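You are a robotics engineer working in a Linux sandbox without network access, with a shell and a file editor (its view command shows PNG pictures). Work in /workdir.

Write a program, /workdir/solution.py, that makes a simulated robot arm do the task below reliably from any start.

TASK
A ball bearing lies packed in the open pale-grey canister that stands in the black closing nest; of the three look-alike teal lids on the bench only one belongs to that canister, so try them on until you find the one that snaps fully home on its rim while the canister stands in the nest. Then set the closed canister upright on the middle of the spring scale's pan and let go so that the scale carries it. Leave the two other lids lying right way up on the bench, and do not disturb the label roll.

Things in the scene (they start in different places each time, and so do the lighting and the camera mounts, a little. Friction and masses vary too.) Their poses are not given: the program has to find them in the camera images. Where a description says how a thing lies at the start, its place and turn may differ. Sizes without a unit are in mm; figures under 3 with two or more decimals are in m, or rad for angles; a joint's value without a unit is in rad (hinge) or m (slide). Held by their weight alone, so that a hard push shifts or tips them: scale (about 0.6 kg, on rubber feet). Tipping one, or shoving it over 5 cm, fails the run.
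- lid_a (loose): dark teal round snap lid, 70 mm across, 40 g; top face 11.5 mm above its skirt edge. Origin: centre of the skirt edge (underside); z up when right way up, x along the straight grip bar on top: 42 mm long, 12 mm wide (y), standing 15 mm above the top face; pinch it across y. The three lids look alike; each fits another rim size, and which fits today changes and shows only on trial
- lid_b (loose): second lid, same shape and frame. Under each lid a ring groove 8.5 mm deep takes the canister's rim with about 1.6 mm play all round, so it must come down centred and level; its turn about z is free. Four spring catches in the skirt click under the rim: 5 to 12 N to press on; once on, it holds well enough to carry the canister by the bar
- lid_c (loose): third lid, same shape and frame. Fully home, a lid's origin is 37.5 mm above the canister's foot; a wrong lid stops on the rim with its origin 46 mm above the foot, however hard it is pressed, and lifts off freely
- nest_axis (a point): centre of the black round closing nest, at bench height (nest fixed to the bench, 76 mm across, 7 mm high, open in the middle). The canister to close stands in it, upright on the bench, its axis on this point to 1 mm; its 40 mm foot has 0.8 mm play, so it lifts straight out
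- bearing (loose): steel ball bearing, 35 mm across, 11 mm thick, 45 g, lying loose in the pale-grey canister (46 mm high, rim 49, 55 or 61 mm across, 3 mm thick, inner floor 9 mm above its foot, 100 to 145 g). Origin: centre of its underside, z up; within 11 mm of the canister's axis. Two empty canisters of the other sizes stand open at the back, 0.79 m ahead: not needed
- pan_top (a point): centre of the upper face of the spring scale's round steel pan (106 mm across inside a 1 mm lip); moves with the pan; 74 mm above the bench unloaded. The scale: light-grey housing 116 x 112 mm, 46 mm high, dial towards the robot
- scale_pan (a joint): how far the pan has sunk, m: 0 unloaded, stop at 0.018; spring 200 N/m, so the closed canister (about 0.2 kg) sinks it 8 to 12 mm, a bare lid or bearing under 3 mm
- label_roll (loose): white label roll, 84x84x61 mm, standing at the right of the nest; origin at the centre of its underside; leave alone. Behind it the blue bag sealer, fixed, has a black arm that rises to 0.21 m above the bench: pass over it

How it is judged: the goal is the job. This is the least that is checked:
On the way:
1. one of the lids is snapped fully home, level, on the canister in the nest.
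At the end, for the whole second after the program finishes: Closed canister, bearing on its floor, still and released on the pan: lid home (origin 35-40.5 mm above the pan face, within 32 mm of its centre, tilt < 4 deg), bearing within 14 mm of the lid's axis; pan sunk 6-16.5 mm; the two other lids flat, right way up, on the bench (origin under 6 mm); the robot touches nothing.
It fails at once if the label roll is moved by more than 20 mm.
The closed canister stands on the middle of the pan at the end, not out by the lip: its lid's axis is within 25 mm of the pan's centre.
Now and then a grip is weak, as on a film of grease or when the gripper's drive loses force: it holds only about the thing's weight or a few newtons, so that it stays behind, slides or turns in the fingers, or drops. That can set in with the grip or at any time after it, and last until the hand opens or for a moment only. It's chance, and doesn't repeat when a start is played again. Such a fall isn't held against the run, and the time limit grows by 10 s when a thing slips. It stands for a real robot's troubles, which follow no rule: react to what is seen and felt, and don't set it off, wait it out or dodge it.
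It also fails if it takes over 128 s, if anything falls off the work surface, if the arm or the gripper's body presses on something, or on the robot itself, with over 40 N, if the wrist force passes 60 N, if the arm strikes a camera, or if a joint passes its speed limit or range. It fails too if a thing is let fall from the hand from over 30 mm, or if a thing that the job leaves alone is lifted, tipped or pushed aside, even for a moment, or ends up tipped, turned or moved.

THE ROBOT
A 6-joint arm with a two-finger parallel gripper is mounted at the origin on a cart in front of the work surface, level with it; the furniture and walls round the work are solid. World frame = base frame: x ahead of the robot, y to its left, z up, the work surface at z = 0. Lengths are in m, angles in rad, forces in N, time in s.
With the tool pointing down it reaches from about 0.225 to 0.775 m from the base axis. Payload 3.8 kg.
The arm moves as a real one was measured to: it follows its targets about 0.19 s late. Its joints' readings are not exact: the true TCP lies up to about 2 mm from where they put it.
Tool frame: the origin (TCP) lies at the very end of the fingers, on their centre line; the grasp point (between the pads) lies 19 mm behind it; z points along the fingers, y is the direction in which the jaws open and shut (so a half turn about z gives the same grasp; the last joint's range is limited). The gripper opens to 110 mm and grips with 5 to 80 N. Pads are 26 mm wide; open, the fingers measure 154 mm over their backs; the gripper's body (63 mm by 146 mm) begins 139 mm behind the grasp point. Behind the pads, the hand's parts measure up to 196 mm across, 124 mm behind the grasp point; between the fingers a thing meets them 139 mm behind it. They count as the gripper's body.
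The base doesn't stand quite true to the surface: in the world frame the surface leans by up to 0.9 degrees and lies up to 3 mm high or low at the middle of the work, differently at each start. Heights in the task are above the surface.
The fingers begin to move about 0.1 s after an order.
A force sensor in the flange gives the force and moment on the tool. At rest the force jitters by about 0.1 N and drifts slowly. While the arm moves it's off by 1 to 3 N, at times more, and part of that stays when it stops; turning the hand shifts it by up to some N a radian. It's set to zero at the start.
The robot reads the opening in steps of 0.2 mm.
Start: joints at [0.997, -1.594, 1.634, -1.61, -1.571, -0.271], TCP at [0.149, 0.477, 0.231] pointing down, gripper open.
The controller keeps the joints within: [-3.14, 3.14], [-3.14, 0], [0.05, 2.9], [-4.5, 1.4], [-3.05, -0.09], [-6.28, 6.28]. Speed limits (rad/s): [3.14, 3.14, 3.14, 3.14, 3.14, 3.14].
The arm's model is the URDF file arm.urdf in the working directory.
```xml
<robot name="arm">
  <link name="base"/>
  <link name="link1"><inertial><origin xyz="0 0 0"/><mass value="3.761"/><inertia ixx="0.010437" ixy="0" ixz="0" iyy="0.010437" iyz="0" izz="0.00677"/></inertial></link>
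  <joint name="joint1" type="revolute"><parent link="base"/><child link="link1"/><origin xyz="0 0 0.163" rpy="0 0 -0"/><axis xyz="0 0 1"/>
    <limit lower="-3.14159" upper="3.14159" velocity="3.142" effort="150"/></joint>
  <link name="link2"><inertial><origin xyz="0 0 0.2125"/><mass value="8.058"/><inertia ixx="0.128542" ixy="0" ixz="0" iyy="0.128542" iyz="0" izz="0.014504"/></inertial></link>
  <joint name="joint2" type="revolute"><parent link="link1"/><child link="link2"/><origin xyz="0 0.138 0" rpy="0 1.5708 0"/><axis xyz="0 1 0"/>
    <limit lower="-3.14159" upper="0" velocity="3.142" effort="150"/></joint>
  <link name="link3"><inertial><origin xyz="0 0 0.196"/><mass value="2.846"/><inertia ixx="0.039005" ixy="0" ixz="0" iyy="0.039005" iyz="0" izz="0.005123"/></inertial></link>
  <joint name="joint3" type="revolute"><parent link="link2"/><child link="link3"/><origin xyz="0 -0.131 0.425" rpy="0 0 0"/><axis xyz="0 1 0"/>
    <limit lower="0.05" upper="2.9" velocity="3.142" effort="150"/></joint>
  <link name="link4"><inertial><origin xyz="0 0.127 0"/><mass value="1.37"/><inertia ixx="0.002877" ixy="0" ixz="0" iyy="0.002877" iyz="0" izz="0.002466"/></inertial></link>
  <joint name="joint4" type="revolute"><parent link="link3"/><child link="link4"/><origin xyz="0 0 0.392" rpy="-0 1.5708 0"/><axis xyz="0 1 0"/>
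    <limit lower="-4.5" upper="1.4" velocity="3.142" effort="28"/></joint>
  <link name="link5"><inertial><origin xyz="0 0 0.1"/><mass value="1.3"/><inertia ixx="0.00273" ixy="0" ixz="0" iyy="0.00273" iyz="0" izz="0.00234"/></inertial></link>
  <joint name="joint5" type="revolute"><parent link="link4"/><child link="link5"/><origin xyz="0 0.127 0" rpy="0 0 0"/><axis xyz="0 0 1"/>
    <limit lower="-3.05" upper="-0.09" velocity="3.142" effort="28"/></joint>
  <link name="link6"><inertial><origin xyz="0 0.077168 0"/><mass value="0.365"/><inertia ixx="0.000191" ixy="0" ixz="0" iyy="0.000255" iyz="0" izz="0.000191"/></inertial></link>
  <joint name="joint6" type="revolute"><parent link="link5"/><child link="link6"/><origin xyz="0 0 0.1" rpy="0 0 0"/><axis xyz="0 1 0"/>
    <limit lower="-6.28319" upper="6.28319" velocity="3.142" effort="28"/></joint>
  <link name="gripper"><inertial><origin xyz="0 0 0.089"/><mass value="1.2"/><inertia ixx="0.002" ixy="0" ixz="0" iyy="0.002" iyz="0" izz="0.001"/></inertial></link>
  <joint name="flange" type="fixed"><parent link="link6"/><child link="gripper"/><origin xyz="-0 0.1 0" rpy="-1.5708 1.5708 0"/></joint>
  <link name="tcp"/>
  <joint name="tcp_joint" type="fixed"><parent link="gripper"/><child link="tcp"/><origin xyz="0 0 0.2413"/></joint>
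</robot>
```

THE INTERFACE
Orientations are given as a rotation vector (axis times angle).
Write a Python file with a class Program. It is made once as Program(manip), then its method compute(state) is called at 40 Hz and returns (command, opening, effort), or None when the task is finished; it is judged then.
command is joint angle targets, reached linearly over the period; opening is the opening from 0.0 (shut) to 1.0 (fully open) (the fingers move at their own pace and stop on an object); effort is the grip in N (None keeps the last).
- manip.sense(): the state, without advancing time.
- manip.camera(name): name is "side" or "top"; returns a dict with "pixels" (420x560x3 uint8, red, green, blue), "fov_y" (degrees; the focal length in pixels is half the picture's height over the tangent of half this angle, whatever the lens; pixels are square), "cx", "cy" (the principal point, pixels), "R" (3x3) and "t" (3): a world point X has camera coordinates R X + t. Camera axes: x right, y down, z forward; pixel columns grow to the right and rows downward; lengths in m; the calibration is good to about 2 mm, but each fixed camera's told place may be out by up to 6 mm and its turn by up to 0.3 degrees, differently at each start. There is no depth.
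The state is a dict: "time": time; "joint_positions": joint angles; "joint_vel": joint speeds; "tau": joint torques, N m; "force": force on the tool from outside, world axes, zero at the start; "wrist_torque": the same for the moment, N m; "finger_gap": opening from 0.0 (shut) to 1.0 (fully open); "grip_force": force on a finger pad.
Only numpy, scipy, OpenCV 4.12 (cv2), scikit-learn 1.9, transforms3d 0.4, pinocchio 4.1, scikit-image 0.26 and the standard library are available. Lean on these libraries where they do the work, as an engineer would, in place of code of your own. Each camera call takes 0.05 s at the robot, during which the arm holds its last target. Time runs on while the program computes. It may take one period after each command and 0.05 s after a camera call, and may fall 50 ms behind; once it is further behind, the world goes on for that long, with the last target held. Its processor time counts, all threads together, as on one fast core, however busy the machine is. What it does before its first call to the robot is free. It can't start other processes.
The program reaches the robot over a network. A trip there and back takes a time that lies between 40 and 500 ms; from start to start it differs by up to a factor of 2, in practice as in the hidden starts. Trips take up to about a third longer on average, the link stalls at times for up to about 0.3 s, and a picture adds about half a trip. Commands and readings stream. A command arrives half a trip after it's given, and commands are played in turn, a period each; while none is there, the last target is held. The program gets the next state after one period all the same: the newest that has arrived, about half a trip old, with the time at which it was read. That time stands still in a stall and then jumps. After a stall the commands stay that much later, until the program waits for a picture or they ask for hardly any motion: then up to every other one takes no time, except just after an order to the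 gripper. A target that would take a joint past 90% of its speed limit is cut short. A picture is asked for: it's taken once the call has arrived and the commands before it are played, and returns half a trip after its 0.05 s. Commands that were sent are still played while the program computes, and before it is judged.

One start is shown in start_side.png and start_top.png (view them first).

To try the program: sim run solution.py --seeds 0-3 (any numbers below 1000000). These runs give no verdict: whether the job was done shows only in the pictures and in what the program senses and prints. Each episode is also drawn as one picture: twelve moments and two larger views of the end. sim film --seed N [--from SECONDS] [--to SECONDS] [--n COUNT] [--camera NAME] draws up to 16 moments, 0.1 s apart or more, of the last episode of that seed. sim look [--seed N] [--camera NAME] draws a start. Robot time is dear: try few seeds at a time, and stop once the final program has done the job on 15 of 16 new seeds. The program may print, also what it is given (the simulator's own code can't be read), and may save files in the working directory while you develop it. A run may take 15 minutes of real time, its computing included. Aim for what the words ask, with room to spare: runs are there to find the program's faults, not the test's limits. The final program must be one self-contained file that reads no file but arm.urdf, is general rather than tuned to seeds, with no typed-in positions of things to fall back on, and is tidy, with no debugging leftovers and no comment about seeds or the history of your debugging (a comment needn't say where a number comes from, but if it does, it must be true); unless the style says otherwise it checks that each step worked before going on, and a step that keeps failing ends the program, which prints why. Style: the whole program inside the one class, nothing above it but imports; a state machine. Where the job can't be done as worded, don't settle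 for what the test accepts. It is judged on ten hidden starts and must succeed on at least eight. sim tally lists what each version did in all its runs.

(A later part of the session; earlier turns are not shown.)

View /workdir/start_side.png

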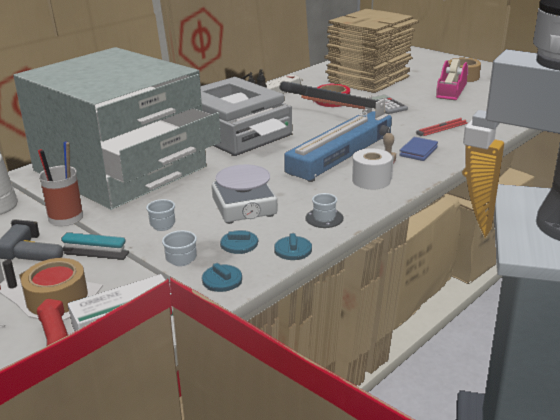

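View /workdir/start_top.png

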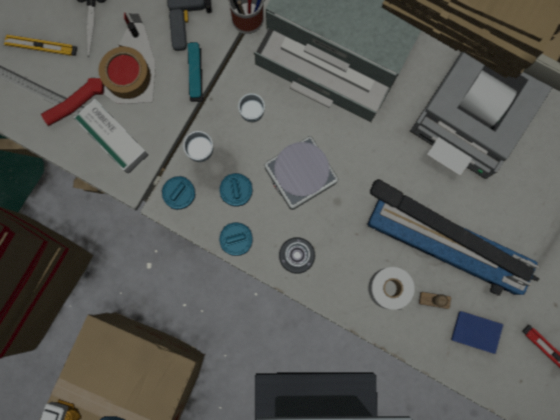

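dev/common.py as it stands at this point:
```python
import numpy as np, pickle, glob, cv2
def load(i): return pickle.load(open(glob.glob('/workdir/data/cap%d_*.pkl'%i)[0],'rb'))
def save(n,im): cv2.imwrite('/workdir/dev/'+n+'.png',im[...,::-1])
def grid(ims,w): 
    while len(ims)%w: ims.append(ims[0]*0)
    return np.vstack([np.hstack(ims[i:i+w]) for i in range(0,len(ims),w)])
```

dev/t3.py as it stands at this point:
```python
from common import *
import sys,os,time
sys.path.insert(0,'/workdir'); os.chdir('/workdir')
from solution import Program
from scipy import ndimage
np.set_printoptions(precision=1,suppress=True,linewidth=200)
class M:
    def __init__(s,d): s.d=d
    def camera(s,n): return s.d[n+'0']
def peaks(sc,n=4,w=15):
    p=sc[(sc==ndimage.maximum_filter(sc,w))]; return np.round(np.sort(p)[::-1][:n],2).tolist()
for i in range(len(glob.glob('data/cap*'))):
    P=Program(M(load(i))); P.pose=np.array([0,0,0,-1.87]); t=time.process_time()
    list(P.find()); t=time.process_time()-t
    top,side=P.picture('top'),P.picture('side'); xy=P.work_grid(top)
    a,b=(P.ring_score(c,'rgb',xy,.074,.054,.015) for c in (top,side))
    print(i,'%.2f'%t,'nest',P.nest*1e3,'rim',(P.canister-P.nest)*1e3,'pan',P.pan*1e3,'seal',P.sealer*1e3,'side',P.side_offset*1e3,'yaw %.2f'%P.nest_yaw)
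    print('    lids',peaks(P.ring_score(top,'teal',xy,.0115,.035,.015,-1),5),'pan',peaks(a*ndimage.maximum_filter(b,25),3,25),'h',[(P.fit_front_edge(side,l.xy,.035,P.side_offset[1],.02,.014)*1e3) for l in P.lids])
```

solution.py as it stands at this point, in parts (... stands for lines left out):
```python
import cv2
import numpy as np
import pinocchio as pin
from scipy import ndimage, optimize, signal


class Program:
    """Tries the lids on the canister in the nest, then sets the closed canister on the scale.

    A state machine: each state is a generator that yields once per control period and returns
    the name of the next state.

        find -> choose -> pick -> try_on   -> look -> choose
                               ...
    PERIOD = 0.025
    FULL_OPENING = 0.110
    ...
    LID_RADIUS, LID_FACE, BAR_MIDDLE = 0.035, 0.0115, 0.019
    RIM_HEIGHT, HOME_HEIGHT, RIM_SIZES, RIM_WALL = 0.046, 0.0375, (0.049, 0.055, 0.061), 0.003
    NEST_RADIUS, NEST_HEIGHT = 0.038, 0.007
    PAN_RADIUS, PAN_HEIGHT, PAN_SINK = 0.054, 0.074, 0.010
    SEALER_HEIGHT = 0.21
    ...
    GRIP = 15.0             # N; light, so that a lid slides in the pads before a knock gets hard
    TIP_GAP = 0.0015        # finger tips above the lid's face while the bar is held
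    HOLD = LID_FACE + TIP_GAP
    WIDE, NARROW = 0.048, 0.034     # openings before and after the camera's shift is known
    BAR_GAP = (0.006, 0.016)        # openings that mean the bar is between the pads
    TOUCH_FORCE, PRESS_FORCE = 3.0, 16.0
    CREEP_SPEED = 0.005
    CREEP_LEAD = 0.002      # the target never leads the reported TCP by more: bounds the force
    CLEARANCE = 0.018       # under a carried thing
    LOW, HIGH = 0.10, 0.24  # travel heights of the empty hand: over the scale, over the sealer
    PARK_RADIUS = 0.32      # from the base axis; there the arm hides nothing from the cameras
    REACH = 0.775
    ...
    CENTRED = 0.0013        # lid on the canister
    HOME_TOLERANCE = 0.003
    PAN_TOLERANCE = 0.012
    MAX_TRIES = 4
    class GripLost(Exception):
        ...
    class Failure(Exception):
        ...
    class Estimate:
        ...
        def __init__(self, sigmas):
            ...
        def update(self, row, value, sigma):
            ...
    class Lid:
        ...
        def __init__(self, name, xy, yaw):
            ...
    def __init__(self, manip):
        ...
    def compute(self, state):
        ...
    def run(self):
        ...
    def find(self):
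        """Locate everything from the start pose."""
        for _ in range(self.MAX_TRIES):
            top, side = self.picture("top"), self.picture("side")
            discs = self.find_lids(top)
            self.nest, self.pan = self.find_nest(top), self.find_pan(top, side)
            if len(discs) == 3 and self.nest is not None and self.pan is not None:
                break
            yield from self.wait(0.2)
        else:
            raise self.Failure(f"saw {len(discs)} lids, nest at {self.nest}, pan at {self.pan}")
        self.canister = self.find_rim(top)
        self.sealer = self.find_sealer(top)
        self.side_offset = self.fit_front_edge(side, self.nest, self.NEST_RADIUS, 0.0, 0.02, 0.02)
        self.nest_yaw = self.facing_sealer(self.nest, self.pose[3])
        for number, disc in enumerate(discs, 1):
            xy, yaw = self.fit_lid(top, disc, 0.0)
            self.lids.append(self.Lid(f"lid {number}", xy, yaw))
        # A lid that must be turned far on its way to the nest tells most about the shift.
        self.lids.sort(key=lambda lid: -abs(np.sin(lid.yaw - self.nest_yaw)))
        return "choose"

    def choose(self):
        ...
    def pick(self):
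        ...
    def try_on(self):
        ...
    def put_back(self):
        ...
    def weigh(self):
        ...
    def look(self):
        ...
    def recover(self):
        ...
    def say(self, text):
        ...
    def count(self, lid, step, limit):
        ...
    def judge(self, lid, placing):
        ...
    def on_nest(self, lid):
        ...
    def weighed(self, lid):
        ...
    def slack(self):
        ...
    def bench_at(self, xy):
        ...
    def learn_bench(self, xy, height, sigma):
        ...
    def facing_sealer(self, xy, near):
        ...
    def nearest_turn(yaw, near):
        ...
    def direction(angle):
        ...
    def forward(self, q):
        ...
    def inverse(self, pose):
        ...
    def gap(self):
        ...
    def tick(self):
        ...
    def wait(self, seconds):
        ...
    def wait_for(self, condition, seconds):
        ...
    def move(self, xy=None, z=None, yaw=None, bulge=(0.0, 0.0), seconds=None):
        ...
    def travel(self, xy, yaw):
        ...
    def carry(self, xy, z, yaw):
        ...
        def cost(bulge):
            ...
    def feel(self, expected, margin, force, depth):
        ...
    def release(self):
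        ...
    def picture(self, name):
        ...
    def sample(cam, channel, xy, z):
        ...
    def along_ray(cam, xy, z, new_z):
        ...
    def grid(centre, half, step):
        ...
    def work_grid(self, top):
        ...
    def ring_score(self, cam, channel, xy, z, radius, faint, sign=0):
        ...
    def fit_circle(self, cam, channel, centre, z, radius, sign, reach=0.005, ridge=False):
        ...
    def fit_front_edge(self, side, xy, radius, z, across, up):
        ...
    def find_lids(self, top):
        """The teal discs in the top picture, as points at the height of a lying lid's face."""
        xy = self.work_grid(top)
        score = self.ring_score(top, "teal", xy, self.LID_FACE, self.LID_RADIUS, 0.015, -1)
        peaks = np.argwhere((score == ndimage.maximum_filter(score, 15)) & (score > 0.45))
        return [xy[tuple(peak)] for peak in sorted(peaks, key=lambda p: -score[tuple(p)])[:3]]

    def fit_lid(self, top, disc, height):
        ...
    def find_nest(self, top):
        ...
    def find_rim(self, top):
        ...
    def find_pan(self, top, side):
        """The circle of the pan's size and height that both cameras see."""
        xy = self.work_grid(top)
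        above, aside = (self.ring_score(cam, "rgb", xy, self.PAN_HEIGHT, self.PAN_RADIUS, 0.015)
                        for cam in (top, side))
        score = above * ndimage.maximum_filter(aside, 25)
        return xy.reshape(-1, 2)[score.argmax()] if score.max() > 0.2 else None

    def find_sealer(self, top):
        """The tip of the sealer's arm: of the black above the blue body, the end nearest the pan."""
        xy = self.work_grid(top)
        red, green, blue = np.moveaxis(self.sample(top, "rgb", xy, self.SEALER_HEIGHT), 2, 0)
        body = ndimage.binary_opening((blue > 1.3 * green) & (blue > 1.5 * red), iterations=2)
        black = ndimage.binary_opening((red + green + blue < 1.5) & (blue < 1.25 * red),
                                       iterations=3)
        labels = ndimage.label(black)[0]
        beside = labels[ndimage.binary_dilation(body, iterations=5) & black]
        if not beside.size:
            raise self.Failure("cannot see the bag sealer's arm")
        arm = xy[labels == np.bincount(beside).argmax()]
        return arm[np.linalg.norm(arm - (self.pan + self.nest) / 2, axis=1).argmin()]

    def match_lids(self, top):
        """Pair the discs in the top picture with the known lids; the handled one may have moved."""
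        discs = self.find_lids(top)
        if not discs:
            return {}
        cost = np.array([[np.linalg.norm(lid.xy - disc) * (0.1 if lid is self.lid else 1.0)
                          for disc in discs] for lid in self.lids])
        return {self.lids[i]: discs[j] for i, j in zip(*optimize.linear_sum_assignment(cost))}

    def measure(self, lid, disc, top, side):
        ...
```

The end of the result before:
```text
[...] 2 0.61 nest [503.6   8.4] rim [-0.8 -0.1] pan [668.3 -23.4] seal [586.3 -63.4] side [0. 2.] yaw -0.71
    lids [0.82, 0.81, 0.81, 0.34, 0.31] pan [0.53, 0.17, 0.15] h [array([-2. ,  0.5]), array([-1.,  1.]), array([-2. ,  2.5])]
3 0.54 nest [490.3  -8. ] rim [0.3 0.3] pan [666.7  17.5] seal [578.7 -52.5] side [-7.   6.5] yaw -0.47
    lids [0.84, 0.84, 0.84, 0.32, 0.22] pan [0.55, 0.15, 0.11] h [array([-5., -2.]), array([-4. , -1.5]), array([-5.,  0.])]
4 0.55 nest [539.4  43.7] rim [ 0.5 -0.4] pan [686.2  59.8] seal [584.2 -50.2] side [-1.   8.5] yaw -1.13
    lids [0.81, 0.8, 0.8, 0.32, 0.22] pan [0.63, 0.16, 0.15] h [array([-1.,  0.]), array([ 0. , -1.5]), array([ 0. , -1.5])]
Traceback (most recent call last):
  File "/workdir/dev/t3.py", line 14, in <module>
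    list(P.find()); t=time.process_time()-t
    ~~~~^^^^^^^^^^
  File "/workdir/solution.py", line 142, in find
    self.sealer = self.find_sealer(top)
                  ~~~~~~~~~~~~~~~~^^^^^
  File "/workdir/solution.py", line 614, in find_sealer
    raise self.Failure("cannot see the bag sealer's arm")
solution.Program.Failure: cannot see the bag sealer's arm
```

```bash
cd /workdir/dev; cat > t4.py <<'E'
from common import *
import sys,os,time
sys.path.insert(0,'/workdir'); os.chdir('/workdir')
from solution import Program
np.set_printoptions(precision=2,suppress=True,linewidth=200)
class M:
    def __init__(s,d): s.d=d
    def camera(s,n): return s.d[n+'0']
o=[]
for i in range(12):
    P=Program(M(load(i))); top=P.picture('top'); xy=P.work_grid(top)
    im=P.sample(top,'rgb',xy,.21); o.append(np.clip(im[::-1,::-1]*200,0,255).astype('u1'))
    f=lambda p,z:P.sample(top,'rgb',P.grid(np.array(p),.002,.001),z).mean((0,1))
    print(i,f((.578,-.08),.21),f((.54,-.09),.21),f((.52,-.1),.21))
save('a',grid(o,4))
E
python3 t4.py
```

View /workdir/dev/a.png

```text
0 [0.29 0.29 0.3 ] [1.   1.   1.02] [0.44 0.69 0.96]
1 [0.3  0.29 0.28] [0.95 0.95 0.97] [0.4  0.63 0.87]
2 [0.29 0.3  0.31] [1.06 1.05 1.06] [0.4  0.63 0.91]
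3 [0.34 0.34 0.35] [1.01 0.93 0.86] [0.39 0.61 0.85]
4 [0.33 0.31 0.32] [0.99 0.88 0.82] [0.39 0.59 0.82]
5 [0.34 0.34 0.35] [1.06 1.03 1.01] [0.4  0.63 0.87]
6 [0.41 0.41 0.42] [0.94 0.94 0.97] [0.45 0.64 0.86]
7 [0.34 0.34 0.36] [1.08 1.07 1.07] [0.4  0.63 0.87]
8 [0.34 0.32 0.3 ] [1.09 1.06 1.1 ] [0.39 0.6  0.87]
9 [0.3  0.3  0.29] [0.88 0.88 0.9 ] [0.41 0.63 0.89]
10 [0.29 0.28 0.28] [1.03 0.97 0.91] [0.83 0.83 0.85]
11 [0.35 0.34 0.36] [1.03 1.   1.01] [0.43 0.65 0.9 ]
```

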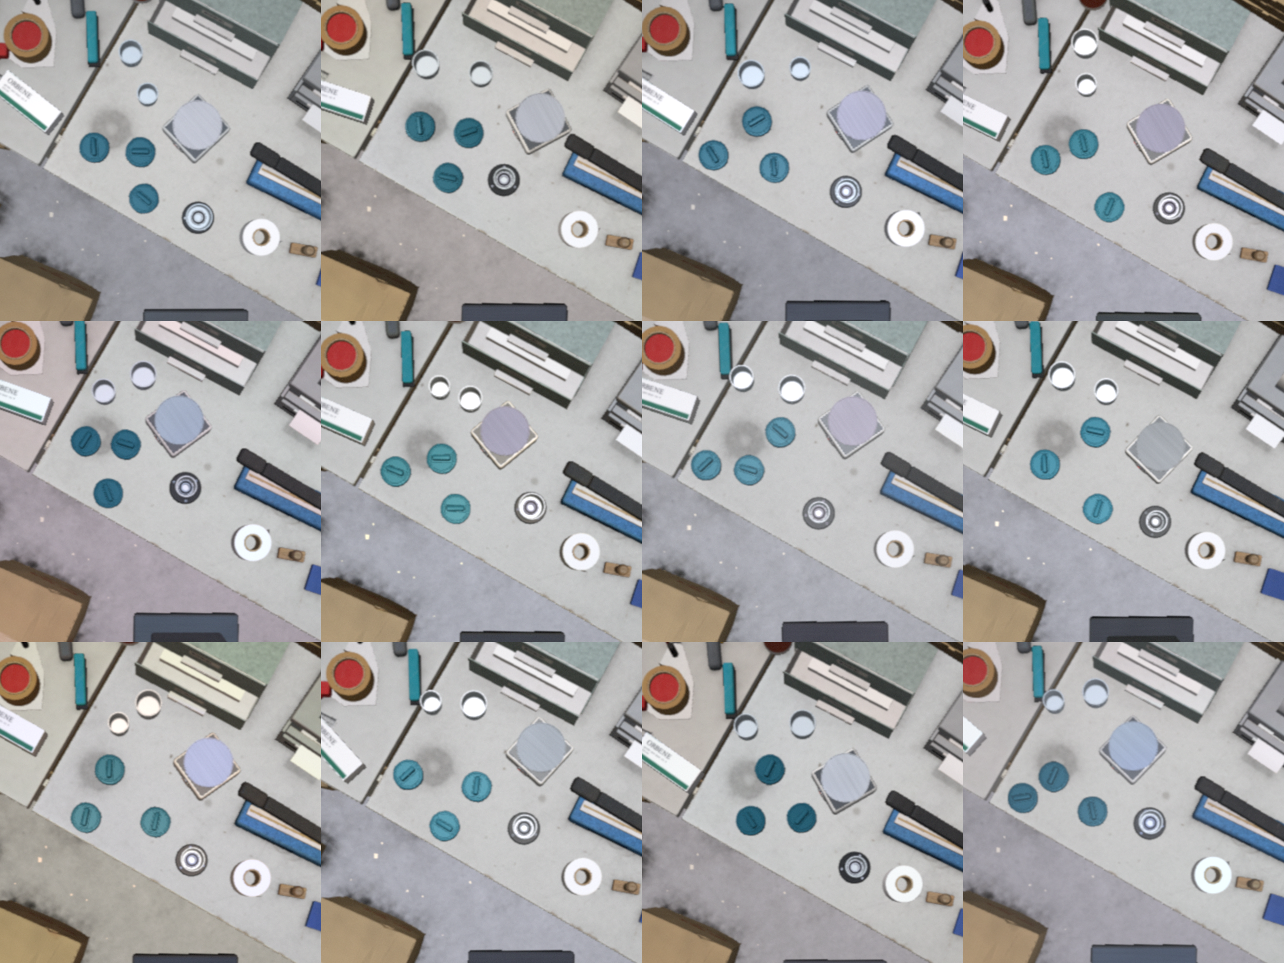

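```bash
cd /workdir; python3 - <<'E'
s=open('solution.py').read()
a=s.index('    def find_sealer'); b=s.index('    def match_lids')
s=s[:a]+'''    def find_sealer(self, top):
        """The tip of the sealer's arm: the nearest point of a large black thing beside the work."""
        xy = self.work_grid(top)
        black = self.sample(top, "rgb", xy, self.SEALER_HEIGHT)
        black = (black.max(2) < 0.55) & (np.ptp(black, axis=2) < 0.1)
        labels = ndimage.label(ndimage.binary_opening(black, iterations=3))[0]
        large = xy[(labels > 0) & (np.bincount(labels.ravel())[labels] > 500)]
        nest = self.along_ray(top, self.nest, 0.0, self.SEALER_HEIGHT)
        large = large[np.linalg.norm(large - nest, axis=1) > self.NEST_RADIUS]
        if not large.size:
            raise self.Failure("cannot see the bag sealer's arm")
        return large[np.linalg.norm(large - (self.pan + self.nest) / 2, axis=1).argmin()]

'''+s[b:]
s=s.replace("(score > 0.45)","(score > 0.5)")
open('solution.py','w').write(s)
E
cd dev; python3 t3.py | cut -c1-150
cat > mk.sh <<'E'
# dev build: the solution plus logging
cd /workdir; sed 's/^class Program:/class Core:/' solution.py > dev/dbg.py; cat >> dev/dbg.py <<'X'


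import pickle, os
class Program(Core):
    def __init__(s,m):
        super().__init__(m); s.log=[]; s.pics=[]; s.weak=False
    def picture(s,n):
        c=super().picture(n); s.pics.append((s.state['time'],n,{k:c[k] for k in ('pixels','fov_y','cx','cy','R','t')})); return c
    def compute(s,st):
        r=super().compute(st)
        s.log.append(np.r_[st['time'],s.pose,s.tcp,st['force'],st['finger_gap']*.11,st['grip_force'],s.holding,s.opening,st['wrist_torque']])
        w=s.holding and st['grip_force']<10
        if w and not s.weak: s.say('   [grip force %.1f gap %.1f]'%(st['grip_force'],st['finger_gap']*110))
        s.weak=w
        if r is None:
            n='%03d_%03d'%(s.nest[0]*1e3,s.pan[0]*1e3)
            print('   ',n,'shift',(s.shift.mean*1e3).round(1),'bench',(s.bench.mean*1e3).round(1))
            pickle.dump((np.array(s.log),s.pics),open('/workdir/data/run_%s.pkl'%n,'wb'))
        return r
X
E
bash mk.sh; cd ..; time sim run dev/dbg.py --seeds 1-3
```

```text
0 0.56 nest [464.5  34.5] rim [-0.3  0.3] pan [669.5  41.5] seal [585.5 -58.5] side [ 4.  -5.5] yaw -0.66
    lids [0.82, 0.81, 0.81, 0.42, 0.35] pan [0.53, 0.12, 0.11] h [array([5. , 1.5]), array([5. , 0.5]), array([5., 1.])]
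1 0.94 nest [536.5  60.1] rim [-0.2 -0.3] pan [669.1 -18.6] seal [591.1 -58.6] side [-4. -7.] yaw -1.14
    lids [0.82, 0.81, 0.81, 0.35, 0.23] pan [0.57, 0.12, 0.11] h [array([-3. ,  3.5]), array([-3.,  2.]), array([-4.,  2.])]
2 0.57 nest [503.6   8.4] rim [-0.8 -0.1] pan [668.3 -23.4] seal [582.3 -61.4] side [0. 2.] yaw -0.73
    lids [0.82, 0.81, 0.81, 0.34, 0.31] pan [0.53, 0.17, 0.15] h [array([-2. ,  0.5]), array([-1.,  1.]), array([-2. ,  2.5])]
3 0.64 nest [490.3  -8. ] rim [0.3 0.3] pan [666.7  17.5] seal [578.7 -52.5] side [-7.   6.5] yaw -0.47
    lids [0.84, 0.84, 0.84, 0.32, 0.22] pan [0.55, 0.15, 0.11] h [array([-5., -2.]), array([-4. , -1.5]), array([-5.,  0.])]
4 0.66 nest [539.4  43.7] rim [ 0.5 -0.4] pan [686.2  59.8] seal [586.2 -50.2] side [-1.   8.5] yaw -1.11
    lids [0.81, 0.8, 0.8, 0.32, 0.22] pan [0.63, 0.16, 0.15] h [array([-1.,  0.]), array([ 0. , -1.5]), array([ 0. , -1.5])]
5 0.71 nest [530.3  -7.2] rim [-0.8  0.1] pan [694.2  55.9] seal [584.2 -58.1] side [-1. -2.] yaw -0.76
    lids [0.85, 0.84, 0.84, 0.33, 0.23] pan [0.63, 0.19, 0.16] h [array([0., 4.]), array([-1.,  3.]), array([-1.,  3.])]
6 0.64 nest [496.2  64.1] rim [ 0.3 -0.1] pan [699.6  -9.6] seal [585.6 -57.6] side [0.  4.5] yaw -0.94
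    lids [0.82, 0.81, 0.8, 0.31, 0.23] pan [0.52, 0.15, 0.12] h [array([-1. , -0.5]), array([-1.,  0.]), array([-2.,  0.])]
7 0.68 nest [473.4   4.3] rim [-0.4 -0.5] pan [639.9  -2.9] seal [579.9 -58.9] side [-2. -2.] yaw -0.54
    lids [0.85, 0.85, 0.85, 0.33, 0.23] pan [0.44, 0.13, 0.12] h [array([-2.,  4.]), array([-3. ,  4.5]), array([-2. ,  1.5])]
8 0.67 nest [458.5  18.4] rim [0.1 0.2] pan [672.9 -14.4] seal [582.9 -60.4] side [2. 5.] yaw -0.56
    lids [0.82, 0.81, 0.81, 0.34, 0.24] pan [0.65, 0.15, 0.14] h [array([ 1. , -2.5]), array([ 2., -1.]), array([ 1. , -1.5])]
9 0.66 nest [528.8  27.3] rim [0.3 0.2] pan [703.9  -7. ] seal [595.9 -55. ] side [ 1.  -7.5] yaw -0.89
    lids [0.84, 0.84, 0.84, 0.36, 0.23] pan [0.56, 0.13, 0.1] h [array([ 3. , -1.5]), array([ 2., -2.]), array([ 2. , -4.5])]
10 0.69 nest [452.2 -12.5] rim [0.  0.4] pan [650.2  15.1] seal [572.2 -56.9] side [-18.    2.5] yaw -0.35
    lids [0.8, 0.79, 0.79, 0.34, 0.22] pan [0.49, 0.12, 0.11] h [array([-18.,   0.]), array([-18.,   1.]), array([-17.,   2.])]
11 0.65 nest [527.8  24.1] rim [ 0.2 -0.4] pan [695.6  63.7] seal [587.6 -56.3] side [-2.  -2.5] yaw -0.93
    lids [0.78, 0.78, 0.77, 0.35, 0.26] pan [0.65, 0.15, 0.13] h [array([-2. , -0.5]), array([-2. ,  0.5]), array([-2. , -0.5])]
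seed 1: ran (39.81 s, 0.18 s of it while the program computed)
  peaks (forces smoothed over 0.04 s; joint_speed as a share of its limit): {'wrist_N': 23.47, 'joint_speed': 0.72}
  printed:
      16.3 s  lid 2 is 6.8 mm off centre, 44.3 mm up: to be pressed again
      27.1 s  lid 2 is 1.3 mm off centre, 36.8 mm up: home
      37.3 s  lid 2 is 2 mm from the pan's centre, 98.5 mm up
      37.3 s  done: the closed canister stands on the scale
        539_686 shift [ 4.7 -6.5] bench [-0.1 -0.1  1.8]
seed 2: ran (36.21 s, 0.12 s of it while the program computed)
  peaks (forces smoothed over 0.04 s; joint_speed as a share of its limit): {'wrist_N': 24.27, 'joint_speed': 0.71}
  printed:
      14.1 s  lid 1 is 6.2 mm off centre, 45.8 mm up: to be pressed again
      23.9 s  lid 1 is 0.6 mm off centre, 37.8 mm up: home
      34.1 s  lid 1 is 2 mm from the pan's centre, 101.5 mm up
      34.1 s  done: the closed canister stands on the scale
        536_669 shift [-3.  -2.9] bench [-1.   5.5  8.6]
seed 3: ran (38.23 s, 0.1 s of it while the program computed)
  peaks (forces smoothed over 0.04 s; joint_speed as a share of its limit): {'wrist_N': 27.18, 'joint_speed': 0.68}
  printed:
      16.4 s  lid 2 is 7.6 mm off centre, 46.3 mm up: to be pressed again
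      26.3 s  lid 2 is 0.4 mm off centre, 37.8 mm up: home
      36.0 s  lid 2 is 3 mm from the pan's centre, 104.0 mm up
      36.0 s  done: the closed canister stands on the scale
        503_668 shift [-0.7  5.6] bench [-3.4  2.2  7.9]
seed 1 drawn, picture: /workdir/pics/film_17_1.png
seed 2 drawn, picture: /workdir/pics/film_17_2.png
seed 3 drawn, picture: /workdir/pics/film_17_3.png
3 run

real	2m3.377s
user	0m0.076s
sys	0m0.016s
```

View /workdir/pics/film_17_1.png

```bash
cd /workdir; sed -i 's/self.NEST_RADIUS, 0.0, 0.02, 0.02)/self.NEST_RADIUS, 0.0, 0.028, 0.025)/' solution.py; bash dev/mk.sh; sim run dev/dbg.py --seeds 4-7
```

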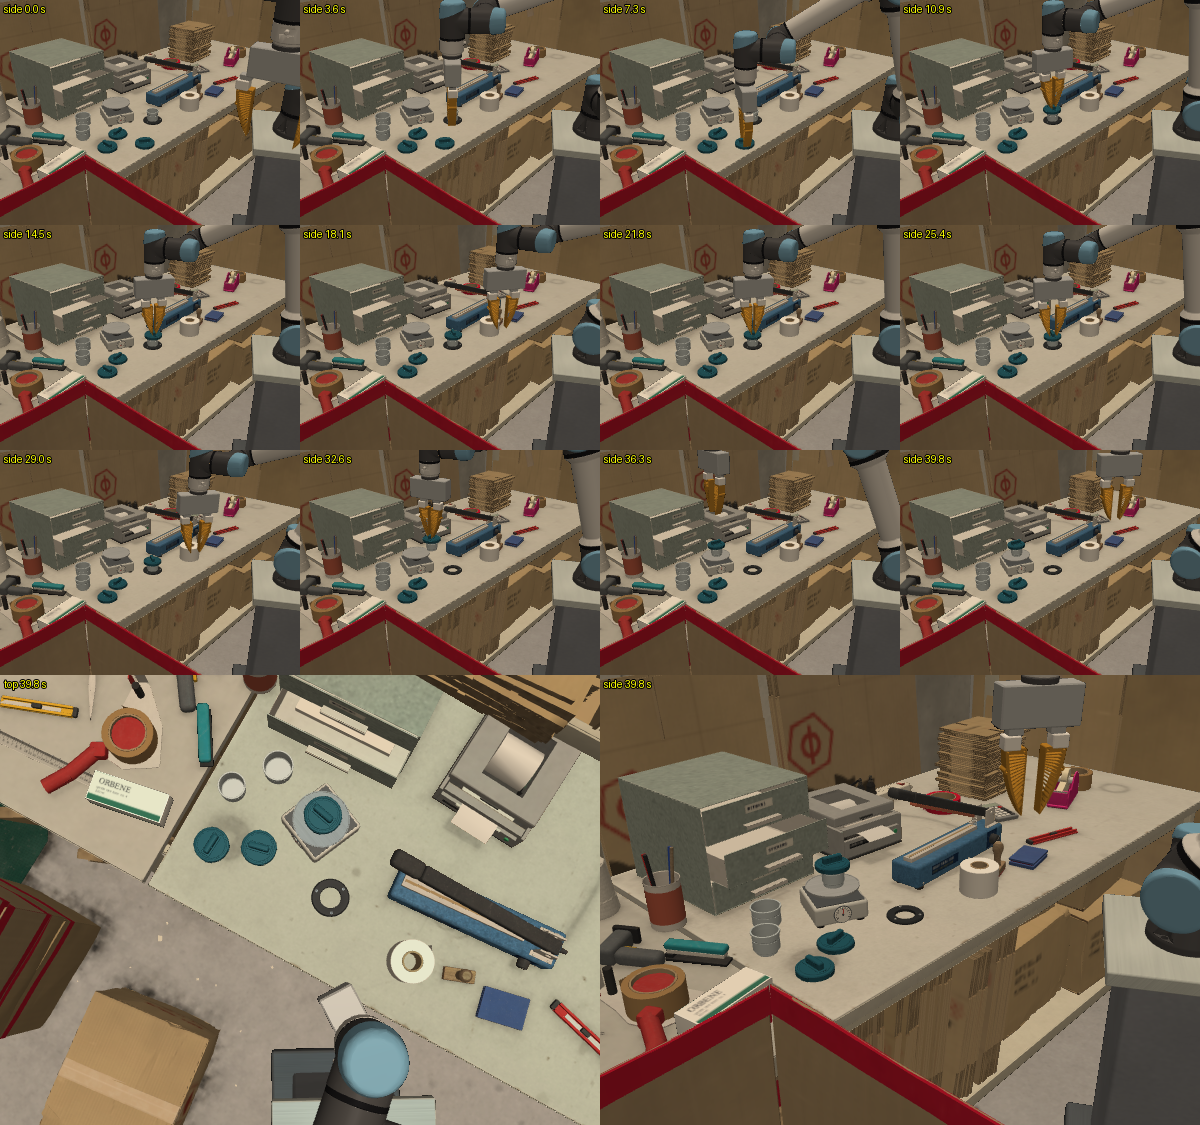

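```text
seed 4: ran (88.43 s)
  peaks (forces smoothed over 0.04 s; joint_speed as a share of its limit): {'wrist_N': 25.8, 'joint_speed': 0.76}
  printed:
      13.6 s  lid 2 is 2.8 mm off centre, 45.3 mm up: to be pressed again
      20.8 s  lid 2 is 0.8 mm off centre, 45.3 mm up: wrong
      23.8 s     [grip force 3.2 gap 11.6]
      24.4 s  no hold on lid 2
      25.9 s  lid 2 is 177 mm from the pan's centre, 45.3 mm up
      49.0 s  lid 3 is 1.7 mm off centre, 45.3 mm up: to be pressed again
      56.5 s  lid 3 is 1.1 mm off centre, 43.3 mm up: wrong
      76.7 s  lid 1 is 1.2 mm off centre, 37.3 mm up: home
      86.2 s  lid 1 is 2 mm from the pan's centre, 99.5 mm up
      86.2 s  done: the closed canister stands on the scale
        490_666 shift [ 2.9 -3.8] bench [ 2.9 -4.8 -0.4]
seed 5: ran (33.31 s, 0.07 s of it while the program computed)
  peaks (forces smoothed over 0.04 s; joint_speed as a share of its limit): {'wrist_N': 20.2, 'joint_speed': 0.59}
  printed:
      20.0 s  lid 1 is 1.1 mm off centre, 37.8 mm up: home
      30.8 s  lid 1 is 1 mm from the pan's centre, 103.0 mm up
      30.8 s  done: the closed canister stands on the scale
        530_694 shift [ 1.2 -1.2] bench [-2.1  3.  11.4]
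seed 6: ran (61.66 s, 0.12 s of it while the program computed)
  peaks (forces smoothed over 0.04 s; joint_speed as a share of its limit): {'wrist_N': 25.23, 'joint_speed': 0.57}
  printed:
      13.7 s  lid 3 is 2.4 mm off centre, 45.8 mm up: to be pressed again
      20.8 s  lid 3 is 0.2 mm off centre, 45.8 mm up: wrong
      41.2 s  lid 2 is 0.6 mm off centre, 37.3 mm up: home
      44.8 s  no hold on lid 2
      46.2 s  lid 2 is 1.5 mm off centre, 37.3 mm up: home
      59.5 s  lid 2 is 0 mm from the pan's centre, 100.5 mm up
      59.5 s  done: the closed canister stands on the scale
        496_699 shift [1.8 0.4] bench [ 2.8 -6.8  1.3]
seed 7: ran (53.83 s, 0.11 s of it while the program computed)
  peaks (forces smoothed over 0.04 s; joint_speed as a share of its limit): {'wrist_N': 25.94, 'joint_speed': 0.57}
  printed:
      14.6 s  lid 2 is 1.6 mm off centre, 45.8 mm up: to be pressed again
      21.5 s  lid 2 is 0.5 mm off centre, 45.3 mm up: wrong
      42.0 s  lid 1 is 0.5 mm off centre, 37.3 mm up: home
      46.4 s     [grip force 8.0 gap 10.7]
      51.7 s  lid 1 is 1 mm from the pan's centre, 102.5 mm up
      51.7 s  done: the closed canister stands on the scale
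        473_639 shift [1.2 0.2] bench [-0.3  7.7 11.6]
seed 4 drawn, picture: /workdir/pics/film_21_4.png
seed 5 drawn, picture: /workdir/pics/film_21_5.png
seed 6 drawn, picture: /workdir/pics/film_21_6.png
seed 7 drawn, picture: /workdir/pics/film_21_7.png
4 run
```

```bash
cd /workdir/dev; cat > lg.py <<'E'
from common import *
import sys
np.set_printoptions(precision=1,suppress=True,linewidth=220)
L,p=pickle.load(open('../data/run_%s.pkl'%sys.argv[1],'rb'))
a,b,k=float(sys.argv[2]),float(sys.argv[3]),int(sys.argv[4])
for r in L[(L[:,0]>=a)&(L[:,0]<=b)][::k]: print('%.2f'%r[0],r[1:4]*1e3,r[5:8]*1e3,'F',r[8:11],'gap %.1f g %.1f h%d'%(r[11]*1e3,r[12],r[13]))
E
python3 lg.py 490_666 22.8 24.6 3; echo; python3 lg.py 496_699 43.2 45 3; echo; python3 lg.py 473_639 44.2 50 5; echo;  python3 lg.py 490_666 25.9 49 12
```

```text
22.80 [491.5 -10.4  70.1] [481.  -10.4 100.4] F [ 3.2 -0.7  0.9] gap 34.1 g 0.0 h0
22.87 [491.5 -10.4  63.5] [485.9 -10.4 100.1] F [ 3.7 -1.2  0.3] gap 34.1 g 0.0 h0
22.95 [491.5 -10.4  62.1] [489.1 -10.4  98.8] F [ 4.1 -0.8  0.3] gap 34.1 g 0.0 h0
23.02 [491.5 -10.4  62.1] [490.4 -10.4  95.3] F [3.2 0.1 1.3] gap 34.1 g 0.0 h0
23.10 [491.5 -10.4  62.1] [491.2 -10.5  87.4] F [ 3.2 -0.5  0.5] gap 34.1 g 0.0 h0
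23.18 [491.5 -10.4  62.1] [491.4 -10.4  78.6] F [ 4.  -0.6 -0.3] gap 34.1 g 0.0 h0
23.25 [491.5 -10.4  62.1] [491.4 -10.4  71.1] F [ 3.4 -0.5 -0.2] gap 34.1 g 0.0 h0
23.32 [491.5 -10.4  62.1] [491.3 -10.4  66.6] F [ 3.5 -0.5 -0.8] gap 34.1 g 0.0 h0
23.38 [491.5 -10.4  62.1] [491.4 -10.4  64.7] F [ 3.4 -1.2 -0.5] gap 34.1 g 0.0 h0
23.47 [491.5 -10.4  62.1] [491.4 -10.4  63.2] F [ 3.4 -0.9  0.2] gap 33.4 g 0.0 h0
23.55 [491.5 -10.4  62.1] [491.4 -10.4  62.6] F [ 3.5 -0.9  0.2] gap 12.1 g 0.3 h0
23.62 [491.5 -10.4  62.1] [491.5 -10.4  62.4] F [ 2.6 -0.8  3.3] gap 10.0 g 15.0 h0
23.70 [491.5 -10.4  62.1] [491.5 -10.4  62.4] F [ 2.5 -0.5  3.7] gap 10.2 g 15.0 h1
23.77 [491.5 -10.4  63. ] [491.6 -10.4  62.4] F [ 3.5 -0.9  1.4] gap 10.4 g 10.9 h1
23.85 [491.5 -10.4  67.1] [491.5 -10.4  62.2] F [ 3.8 -1.   0.5] gap 11.8 g 1.4 h1
23.92 [491.5 -10.4  73.2] [491.5 -10.4  62.2] F [ 3.6 -0.9  0.4] gap 11.8 g 1.2 h1
24.00 [491.5 -10.4  78.2] [491.5 -10.4  62.2] F [ 3.6 -0.9  0.5] gap 11.8 g 1.2 h1
24.07 [491.5 -10.4  80. ] [491.5 -10.4  62.2] F [ 3.9 -0.7  0.5] gap 11.8 g 1.2 h1
24.15 [491.5 -10.3  80.1] [491.4 -10.3  62.9] F [ 3.7 -0.7 -0.4] gap 11.8 g 1.2 h1
24.23 [492.3  -9.3  80.1] [491.3 -10.3  65.3] F [ 3.5 -0.4 -0.5] gap 11.8 g 1.2 h1
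24.29 [494.6  -6.1  80.1] [491.4 -10.4  68.9] F [ 3.5 -1.2 -0.3] gap 11.6 g 1.2 h1
24.37 [499.   -0.3  80.1] [491.5 -10.4  73.3] F [ 3.6 -0.7 -0. ] gap 11.4 g 1.2 h1
24.45 [503.1   5.3  80.1] [491.6 -10.4  76.9] F [ 3.8 -0.8 -0.3] gap 5.7 g 0.0 h0
24.52 [503.1   5.3  83.5] [491.7 -10.3  78.5] F [ 3.2 -1.  -0.2] gap 1.2 g 0.0 h0
24.60 [503.1   5.3  91.5] [492.2  -9.5  79.4] F [ 3.2 -0.7 -0.6] gap 0.5 g 0.0 h0

43.20 [498.   64.6  56.4] [493.2  63.8 100. ] F [-3.2  0.3  0.4] gap 34.1 g 0.0 h0
43.28 [498.   64.6  53.4] [496.1  64.2  98. ] F [-3.2  0.1  1. ] gap 34.1 g 0.0 h0
43.36 [498.   64.6  53.3] [497.3  64.4  92.7] F [-1.9 -0.2  0.5] gap 34.1 g 0.0 h0
43.43 [498.   64.6  53.3] [498.   64.5  83.7] F [-2.7  0.5  0.4] gap 34.1 g 0.0 h0
43.51 [498.   64.6  53.3] [498.1  64.5  73.2] F [-2.6 -0.5 -0.7] gap 34.1 g 0.0 h0
43.58 [498.   64.6  53.3] [498.   64.6  64.3] F [-2.6 -0.2 -1.5] gap 34.1 g 0.0 h0
43.59 [498.   64.6  53.3] [497.9  64.6  63.5] F [-2.8  0.1 -1. ] gap 34.1 g 0.0 h0
43.59 [498.   64.6  53.3] [497.9  64.6  63.5] F [-2.8  0.1 -1. ] gap 34.1 g 0.0 h0
43.81 [498.   64.6  53.3] [498.   64.6  54.5] F [-2.7  0.2  0.3] gap 33.4 g 0.0 h0
43.88 [498.   64.6  53.3] [498.   64.6  53.9] F [-3.3  0.2 -0. ] gap 14.2 g 0.0 h0
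43.97 [498.   64.6  53.3] [498.1  64.6  53.7] F [-4.   0.   3.9] gap 10.0 g 15.0 h0
44.02 [498.   64.6  53.3] [498.1  64.6  53.6] F [-4.2  0.2  4.8] gap 10.0 g 15.0 h1
44.11 [498.   64.6  53.8] [498.1  64.6  53.6] F [-4.6  0.2  4.9] gap 10.0 g 15.0 h1
44.18 [498.   64.6  56.8] [498.1  64.6  53.5] F [-2.8 -0.2  1.9] gap 10.0 g 15.0 h1
44.26 [498.   64.6  63.4] [498.1  64.6  53.5] F [-2.9  0.2  1.7] gap 10.0 g 15.0 h1
44.33 [498.   64.6  73.6] [498.1  64.6  53.4] F [-3.   0.2  1.4] gap 10.0 g 15.0 h1
44.42 [498.   64.6  86.6] [498.1  64.6  53.4] F [-3.2 -0.   1.7] gap 10.0 g 15.0 h1
44.48 [498.   64.6 101. ] [498.1  64.6  53.5] F [-2.5  0.1  0.4] gap 10.0 g 15.0 h1
44.56 [498.   64.6 115.1] [497.9  64.6  54.1] F [-2.9  0.3 -1.4] gap 10.0 g 15.0 h1
44.63 [498.   64.6 127.3] [497.8  64.7  56.4] F [-2.8  0.3 -1.6] gap 9.7 g 15.0 h1
44.71 [498.   64.6 136.3] [497.8  64.7  61.4] F [-2.7 -0.2 -2.7] gap 9.0 g 15.0 h1
44.78 [498.   64.6 139.1] [497.9  64.6  69.5] F [-1.9 -0.3 -1.7] gap 3.3 g 0.0 h0
44.86 [498.   64.6 144.4] [498.1  64.6  80.3] F [-1.7 -0.2 -1. ] gap 0.7 g 0.0 h0
44.93 [498.   64.6 152.7] [498.3  64.6  92.8] F [-3.7 -0.5 -1.1] gap 0.5 g 0.0 h0

44.22 [474.3   3.9  50. ] [473.    3.9  96.3] F [-2.1  0.6  0.2] gap 34.1 g 0.0 h0
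44.34 [474.3   3.9  50. ] [474.3   3.8  83. ] F [-3.4  1.2  2.1] gap 34.1 g 0.0 h0
44.47 [474.3   3.9  50. ] [474.4   3.9  65.4] F [-2.7  0.7  0.7] gap 34.1 g 0.0 h0
44.59 [474.3   3.9  50. ] [474.2   4.   54.9] F [-2.1  1.  -0.1] gap 34.1 g 0.0 h0
44.72 [474.3   3.9  50. ] [474.3   4.   51.4] F [-2.3  0.8 -0.7] gap 19.9 g 0.0 h0
44.84 [474.3   3.9  50. ] [474.5   3.9  50.7] F [-4.6  1.4  8.2] gap 10.0 g 15.0 h0
44.97 [474.3   3.9  50.5] [474.7   3.9  50.6] F [-5.3  1.2 10.3] gap 10.0 g 15.0 h1
45.10 [474.3   3.9  57.1] [474.7   3.8  50.6] F [-5.3  1.1 10.8] gap 10.0 g 15.0 h1
45.22 [474.3   3.9  73.6] [474.7   3.8  50.6] F [-5.5  1.3 10.9] gap 10.0 g 15.0 h1
45.34 [474.3   3.9  96.7] [474.6   3.9  50.7] F [-4.2  1.7  5.8] gap 10.0 g 15.0 h1
45.47 [474.3   3.9 119.8] [474.1   4.   53.4] F [-2.9 -0.2 -2.7] gap 10.0 g 15.0 h1
45.60 [474.3   3.9 136.3] [474.1   4.   64.5] F [-2.1 -1.5 -3.7] gap 10.0 g 15.0 h1
45.72 [474.3   3.9 143. ] [474.4   4.   81.5] F [-1.8 -0.1 -3.3] gap 10.0 g 15.0 h1
45.84 [474.4   4.  143.4] [474.7   3.9 103.2] F [-1.7  0.3 -1.7] gap 10.0 g 15.0 h1
45.97 [476.9   5.9 143.4] [474.8   3.8 122.9] F [-2.8  1.5 -1.1] gap 10.0 g 15.0 h1
46.08 [485.2  11.8 143.4] [474.7   3.9 135.1] F [-1.1  0.9 -1.1] gap 10.0 g 15.0 h1
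46.22 [500.8  21.1 143.4] [474.5   4.  141. ] F [-2.6  1.  -2.2] gap 10.0 g 15.0 h1
46.34 [522.5  30.4 143.4] [476.1   5.3 142.7] F [-2.6 -0.  -2.1] gap 10.0 g 15.0 h1
46.47 [548.3  35.4 143.4] [482.    9.5 143.1] F [-2.6  0.3 -2.8] gap 8.5 g 15.0 h1
46.59 [575.1  33.5 143.4] [494.1  16.8 143.4] F [-2.9 -0.1 -3.3] gap 8.5 g 15.0 h1
46.72 [599.7  25.4 143.4] [512.4  25.2 143.6] F [-3.3 -1.1 -1.4] gap 8.5 g 15.0 h1
46.84 [619.5  14.1 143.4] [535.6  31.5 143.8] F [-4.6  3.  -1.8] gap 8.5 g 15.0 h1
46.96 [632.8   4.1 143.4] [559.4  32.9 143.9] F [-4.7 -1.  -3.3] gap 8.5 g 15.0 h1
47.09 [639.4  -1.5 143.4] [586.2  28.2 143.8] F [-3.2  0.6 -2.2] gap 8.5 g 15.0 h1
47.21 [640.9  -2.9 143.4] [606.6  20.  143.6] F [-4.1 -0.3 -2.1] gap 8.5 g 15.0 h1
47.34 [640.9  -2.9 141.6] [624.2   9.6 143.4] F [-1.6 -0.5 -0.5] gap 8.5 g 15.0 h1
47.47 [640.9  -2.9 132.4] [634.2   2.3 143.2] F [-3.1 -1.5 -2.1] gap 8.5 g 15.0 h1
47.59 [640.9  -2.9 125.7] [638.7  -1.2 143.1] F [-3.2 -1.1 -2.5] gap 8.5 g 15.0 h1
47.73 [640.9  -2.9 125.4] [640.3  -2.5 140.7] F [-2.8 -1.1 -1.6] gap 8.5 g 15.0 h1
47.84 [640.9  -2.9 124.5] [640.7  -2.8 134.4] F [-4.6 -0.9 -1.2] gap 8.5 g 15.0 h1
47.97 [640.9  -2.9 122.4] [640.8  -2.9 128.6] F [-4.1 -1.3  0.2] gap 8.5 g 15.0 h1
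48.09 [640.9  -2.9 119.6] [640.8  -2.9 126.2] F [-4.1 -0.7 -0.1] gap 8.5 g 15.0 h1
48.23 [640.9  -2.9 117.1] [640.9  -2.9 124.8] F [-4.1 -0.7  0.1] gap 8.5 g 15.0 h1
48.35 [640.9  -2.9 115.7] [640.9  -2.9 122.9] F [-4.1 -0.6  0.5] gap 8.5 g 15.0 h1
48.47 [640.9  -2.9 115.4] [640.9  -2.9 120.7] F [-4.2 -0.7  1.4] gap 8.8 g 15.0 h1
48.60 [640.9  -2.9 115.4] [640.9  -2.9 118.2] F [-4.7 -1.3  1.9] gap 8.8 g 15.0 h1
48.71 [640.9  -2.9 115.4] [640.9  -2.9 116.7] F [-4.  -0.4  2. ] gap 8.8 g 15.0 h1
48.84 [640.9  -2.9 115.4] [640.9  -2.9 115.9] F [-4.4 -0.4  2. ] gap 8.8 g 15.0 h1
48.97 [640.9  -2.9 115.4] [640.9  -2.9 115.7] F [-4.1 -1.   2.1] gap 8.8 g 15.0 h0
49.09 [640.9  -2.9 115.4] [640.9  -2.9 115.6] F [-4.2 -0.9  2. ] gap 8.8 g 15.0 h0
49.22 [640.9  -2.9 115.4] [640.9  -2.9 115.6] F [-4.1 -0.8  1.9] gap 8.8 g 15.0 h0
49.34 [640.9  -2.9 115.7] [640.9  -2.9 115.5] F [-3.6 -1.   0.5] gap 25.8 g 0.0 h0
49.47 [640.9  -2.9 124.6] [640.9  -2.9 115.4] F [-3.6 -1.   0.5] gap 33.4 g 0.0 h0
49.60 [640.9  -2.9 149.7] [640.9  -2.9 115.4] F [-3.5 -0.9  0.2] gap 33.9 g 0.0 h0
49.72 [640.9  -2.9 185. ] [640.8  -2.9 116.1] F [-2.9 -0.7 -0.1] gap 33.9 g 0.0 h0
49.84 [640.9  -2.9 217.6] [640.7  -2.9 123.1] F [-3.3 -1.4 -1.8] gap 34.1 g 0.0 h0
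49.97 [640.9  -2.9 236.3] [640.9  -2.9 142.7] F [-3.8  0.4 -1.4] gap 34.1 g 0.0 h0

26.69 [320.2  -5.2 100. ] [320.   -5.2 100. ] F [ 3.8 -0.7 -0. ] gap 34.1 g 0.0 h0
26.99 [368.3  -6.8 100. ] [320.   -5.2 100. ] F [ 3.5 -0.8  0.1] gap 34.1 g 0.0 h0
27.29 [464.6  -9.8 100. ] [340.7  -6.1 100.5] F [ 1.5  0.3 -0.1] gap 34.1 g 0.0 h0
27.59 [492.1 -10.7  99.9] [422.3  -9.3 101.7] F [ 2.6 -1.2  0.9] gap 34.1 g 0.0 h0
27.88 [492.1 -10.7  72.4] [482.1 -10.6 100.4] F [ 3.7 -0.9  1. ] gap 34.1 g 0.0 h0
28.19 [492.1 -10.7  71.9] [491.8 -10.7  84.9] F [ 3.  -0.  -0.3] gap 34.1 g 0.0 h0
28.49 [492.1 -10.7  71.6] [492.  -10.7  72.6] F [ 3.5 -1.1  0.2] gap 34.1 g 0.0 h0
28.79 [492.1 -10.7  70.1] [492.1 -10.7  71.9] F [ 3.8 -1.1  0.4] gap 34.1 g 0.0 h0
29.09 [492.1 -10.7  68.8] [492.1 -10.7  70.8] F [ 3.6 -0.7  0.3] gap 34.1 g 0.0 h0
29.38 [492.1 -10.7  67.5] [492.1 -10.7  69.5] F [ 3.4 -0.9  0.5] gap 34.1 g 0.0 h0
29.69 [492.1 -10.7  66.1] [492.1 -10.7  68.1] F [ 3.7 -1.1  0.2] gap 34.1 g 0.0 h0
29.99 [492.1 -10.7  64.7] [492.1 -10.7  66.7] F [ 3.5 -1.2  0.3] gap 34.1 g 0.0 h0
30.28 [492.1 -10.7  63.4] [492.1 -10.7  65.4] F [ 3.5 -0.6  0.3] gap 34.1 g 0.0 h0
30.59 [492.1 -10.7  62.1] [492.1 -10.7  64.1] F [ 3.7 -0.6  0.3] gap 34.1 g 0.0 h0
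30.89 [492.1 -10.7  60.7] [492.1 -10.7  62.7] F [ 3.4 -0.8  0.1] gap 34.1 g 0.0 h0
31.19 [492.1 -10.7  59.4] [492.1 -10.7  61.4] F [ 3.8 -1.   0.7] gap 34.1 g 0.3 h0
31.48 [492.1 -10.7  62.5] [492.3 -10.7  60.4] F [ 2.6 -0.6  5.8] gap 34.1 g 2.7 h0
31.79 [492.1 -10.7  62.7] [492.3 -10.7  60.2] F [ 2.  -0.7  5.5] gap 34.1 g 3.0 h0
32.09 [492.1 -10.7  62.7] [492.1 -10.7  62.5] F [ 3.3 -0.8  0.3] gap 19.9 g 0.0 h0
32.38 [492.1 -10.7  65.8] [492.  -10.7  62.6] F [ 3.4 -1.2 -0.8] gap 10.0 g 15.0 h1
32.68 [492.1 -10.7  80.1] [492.  -10.6  62.9] F [ 3.6 -1.2 -1.2] gap 10.0 g 15.0 h1
32.99 [503.7   5.   80.1] [492.2 -10.7  76.1] F [ 3.2 -0.9 -0.3] gap 10.0 g 15.0 h1
33.29 [547.7  64.1  80.1] [496.2  -5.2  79.8] F [ 3.5 -2.6  0.6] gap 10.0 g 15.0 h1
33.59 [603.5 139.1  80.1] [525.8  33.5  80.3] F [ 0.9 -1.7 -1.2] gap 10.0 g 15.0 h1
33.89 [637.1 184.2  80.1] [578.8 103.6  80.6] F [ 4.5 -0.4 -0.6] gap 10.0 g 15.0 h1
34.19 [641.5 190.1  79.5] [622.9 164.1  80.3] F [ 3.5 -1.  -1.3] gap 10.0 g 15.0 h1
34.48 [641.5 190.1  46.7] [639.5 187.4  80. ] F [ 3.6 -1.6 -0.8] gap 10.0 g 15.0 h1
34.79 [641.5 190.1  17.5] [641.7 190.   65. ] F [2.9 0.4 0.5] gap 10.0 g 15.0 h1
35.08 [641.5 190.1  17.3] [641.4 190.1  28.6] F [ 3.8 -1.1 -0.5] gap 10.0 g 15.0 h1
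35.39 [641.5 190.1  17. ] [641.4 190.1  17.8] F [ 3.2 -0.8 -0.2] gap 10.0 g 15.0 h1
35.69 [641.5 190.1  15.5] [641.4 190.1  17.3] F [ 3.4 -1.2 -0.2] gap 10.0 g 15.0 h1
35.99 [641.5 190.1  14.1] [641.4 190.1  16.1] F [ 3.5 -1.1 -0.2] gap 10.0 g 15.0 h1
36.29 [641.5 190.1  12.7] [641.4 190.1  14.7] F [ 3.7 -0.6  0. ] gap 10.0 g 15.0 h1
36.59 [641.5 190.1  14.9] [641.8 190.1  14.1] F [ 1.  -1.3  9.6] gap 10.2 g 15.0 h1
36.89 [641.5 190.1  14.9] [641.8 190.1  14.4] F [ 4.3 -0.7  1.7] gap 10.2 g 15.0 h0
37.19 [641.5 190.1  14.9] [641.4 190.1  14.8] F [ 3.9 -1.1 -0.3] gap 16.8 g 0.0 h0
37.48 [641.5 190.1  57.4] [641.5 190.1  14.9] F [ 3.8 -0.7 -0.4] gap 33.9 g 0.0 h0
37.79 [641.5 190.1 100. ] [641.3 190.1  15.7] F [ 3.8 -1.  -1. ] gap 34.1 g 0.0 h0
38.09 [630.2 217.2 100. ] [641.7 190.1  53.8] F [ 3.6 -1.8  0.6] gap 34.1 g 0.0 h0
38.38 [606.1 275.2 100. ] [641.8 190.3  94.9] F [ 4.3 -1.2  0.1] gap 34.1 g 0.0 h0
38.68 [604.5 279.   89.6] [629.6 219.3  99.8] F [ 2.8 -3.  -0.8] gap 34.1 g 0.0 h0
38.99 [604.5 279.   27. ] [608.1 270.8 100. ] F [ 4.5  1.3 -0.4] gap 34.1 g 0.0 h0
39.29 [604.5 279.   16.6] [605.2 278.7  80.9] F [4.4 1.8 0.1] gap 34.1 g 0.0 h0
39.58 [604.5 279.   16.6] [604.5 279.   28.7] F [ 5.7  0.5 -2.1] gap 34.1 g 0.0 h0
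39.88 [604.5 279.   16.2] [604.4 279.   17.1] F [ 4.4  0.6 -0.1] gap 34.1 g 0.0 h0
40.19 [604.5 279.   14.7] [604.5 279.   16.5] F [4.5 0.2 0.1] gap 34.1 g 0.0 h0
40.49 [604.5 279.   13.5] [604.5 279.   15.5] F [ 4.9 -0.2  0. ] gap 34.1 g 0.0 h0
40.78 [604.5 279.   12.5] [604.5 279.   14.5] F [ 4.8 -0.1  0.5] gap 34.1 g 0.0 h0
41.09 [604.5 279.   11.2] [604.5 279.   13.2] F [4.1 0.5 2. ] gap 34.1 g 0.9 h0
41.39 [604.5 279.   14.9] [604.7 279.   12.4] F [ 3.2 -0.4  6.6] gap 34.1 g 3.2 h0
41.69 [604.5 279.   14.9] [604.6 279.   13.3] F [4.2 0.2 1.1] gap 34.1 g 0.6 h0
41.99 [604.5 279.   14.9] [604.5 279.   14.8] F [ 4.6  0.1 -0.1] gap 10.0 g 15.0 h0
42.28 [604.5 279.   22.8] [604.4 279.   14.8] F [ 5.1  0.1 -0.5] gap 10.0 g 15.0 h1
42.59 [604.5 279.   66.4] [604.3 278.9  16.5] F [ 4.7 -0.3 -1.1] gap 10.0 g 15.0 h1
42.89 [604.4 278.9  80.1] [604.6 279.   45.9] F [ 5.4  0.7 -0.7] gap 10.0 g 15.0 h1
43.19 [596.5 258.6  80.1] [604.7 279.   76.3] F [ 4.2 -0.1 -0.9] gap 10.0 g 15.0 h1
43.48 [568.5 187.1  80.1] [601.7 272.1  79.8] F [ 5.3  1.3 -0.9] gap 10.0 g 15.0 h1
43.79 [530.2  89.2  80.1] [583.2 223.1  80.2] F [ 7.7  1.5 -2.4] gap 10.0 g 15.0 h1
44.08 [500.8  14.   80.1] [550.3 136.6  80.5] F [ 5.3  1.8 -1.5] gap 10.0 g 15.0 h1
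44.39 [491.3 -10.1  80.1] [514.4  45.5  80.4] F [ 1.9 -0.1 -1.2] gap 10.0 g 15.0 h1
44.69 [491.2 -10.4  69.2] [494.9  -1.7  80.1] F [ 3.8 -1.3 -1. ] gap 10.0 g 15.0 h1
44.99 [491.2 -10.4  64.1] [491.5 -10.   76.7] F [ 3.3 -0.6 -0.2] gap 10.0 g 15.0 h1
45.29 [491.2 -10.4  64.1] [491.1 -10.4  65.2] F [ 3.7 -0.8 -0.1] gap 10.0 g 15.0 h1
45.59 [491.2 -10.4  62.6] [491.2 -10.4  64.1] F [ 3.7 -0.6 -0.1] gap 10.0 g 15.0 h1
45.89 [491.2 -10.4  61.3] [491.2 -10.4  63.3] F [ 3.7 -0.9 -0. ] gap 10.0 g 15.0 h1
46.18 [491.2 -10.4  60.2] [491.4 -10.4  62.2] F [ 2.2 -0.6  6. ] gap 10.2 g 15.0 h1
46.48 [491.2 -10.4  59.5] [491.9 -10.6  61.5] F [ 1.5 -0.2 14. ] gap 10.2 g 15.1 h1
46.79 [491.2 -10.4  61.7] [492.2 -10.6  61. ] F [ 0.9  0.4 19.2] gap 10.2 g 15.2 h1
47.09 [491.2 -10.4  61.7] [492.1 -10.6  61.2] F [ 2.6  0.1 13.1] gap 10.2 g 15.1 h0
47.39 [491.2 -10.4  61.7] [491.6 -10.5  62. ] F [ 2.6 -0.7  6.5] gap 10.2 g 15.0 h0
47.69 [491.2 -10.4  88.6] [491.2 -10.4  61.7] F [ 3.5 -1.2  0.4] gap 33.9 g 0.0 h0
47.98 [487.8 -10.3 100. ] [491.  -10.4  70.7] F [ 3.8 -1.4 -1.4] gap 34.1 g 0.0 h0
48.28 [418.5  -8.2 100. ] [491.2 -10.5  97. ] F [ 3.9 -1.3  0. ] gap 34.1 g 0.0 h0
48.59 [332.1  -5.6 100. ] [456.   -9.7 100.3] F [ 4.3 -0.8 -0.7] gap 34.1 g 0.0 h0
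48.89 [320.   -5.2 100. ] [367.3  -7.5 101.7] F [ 3.5 -1.   1. ] gap 34.1 g 0.0 h0
```

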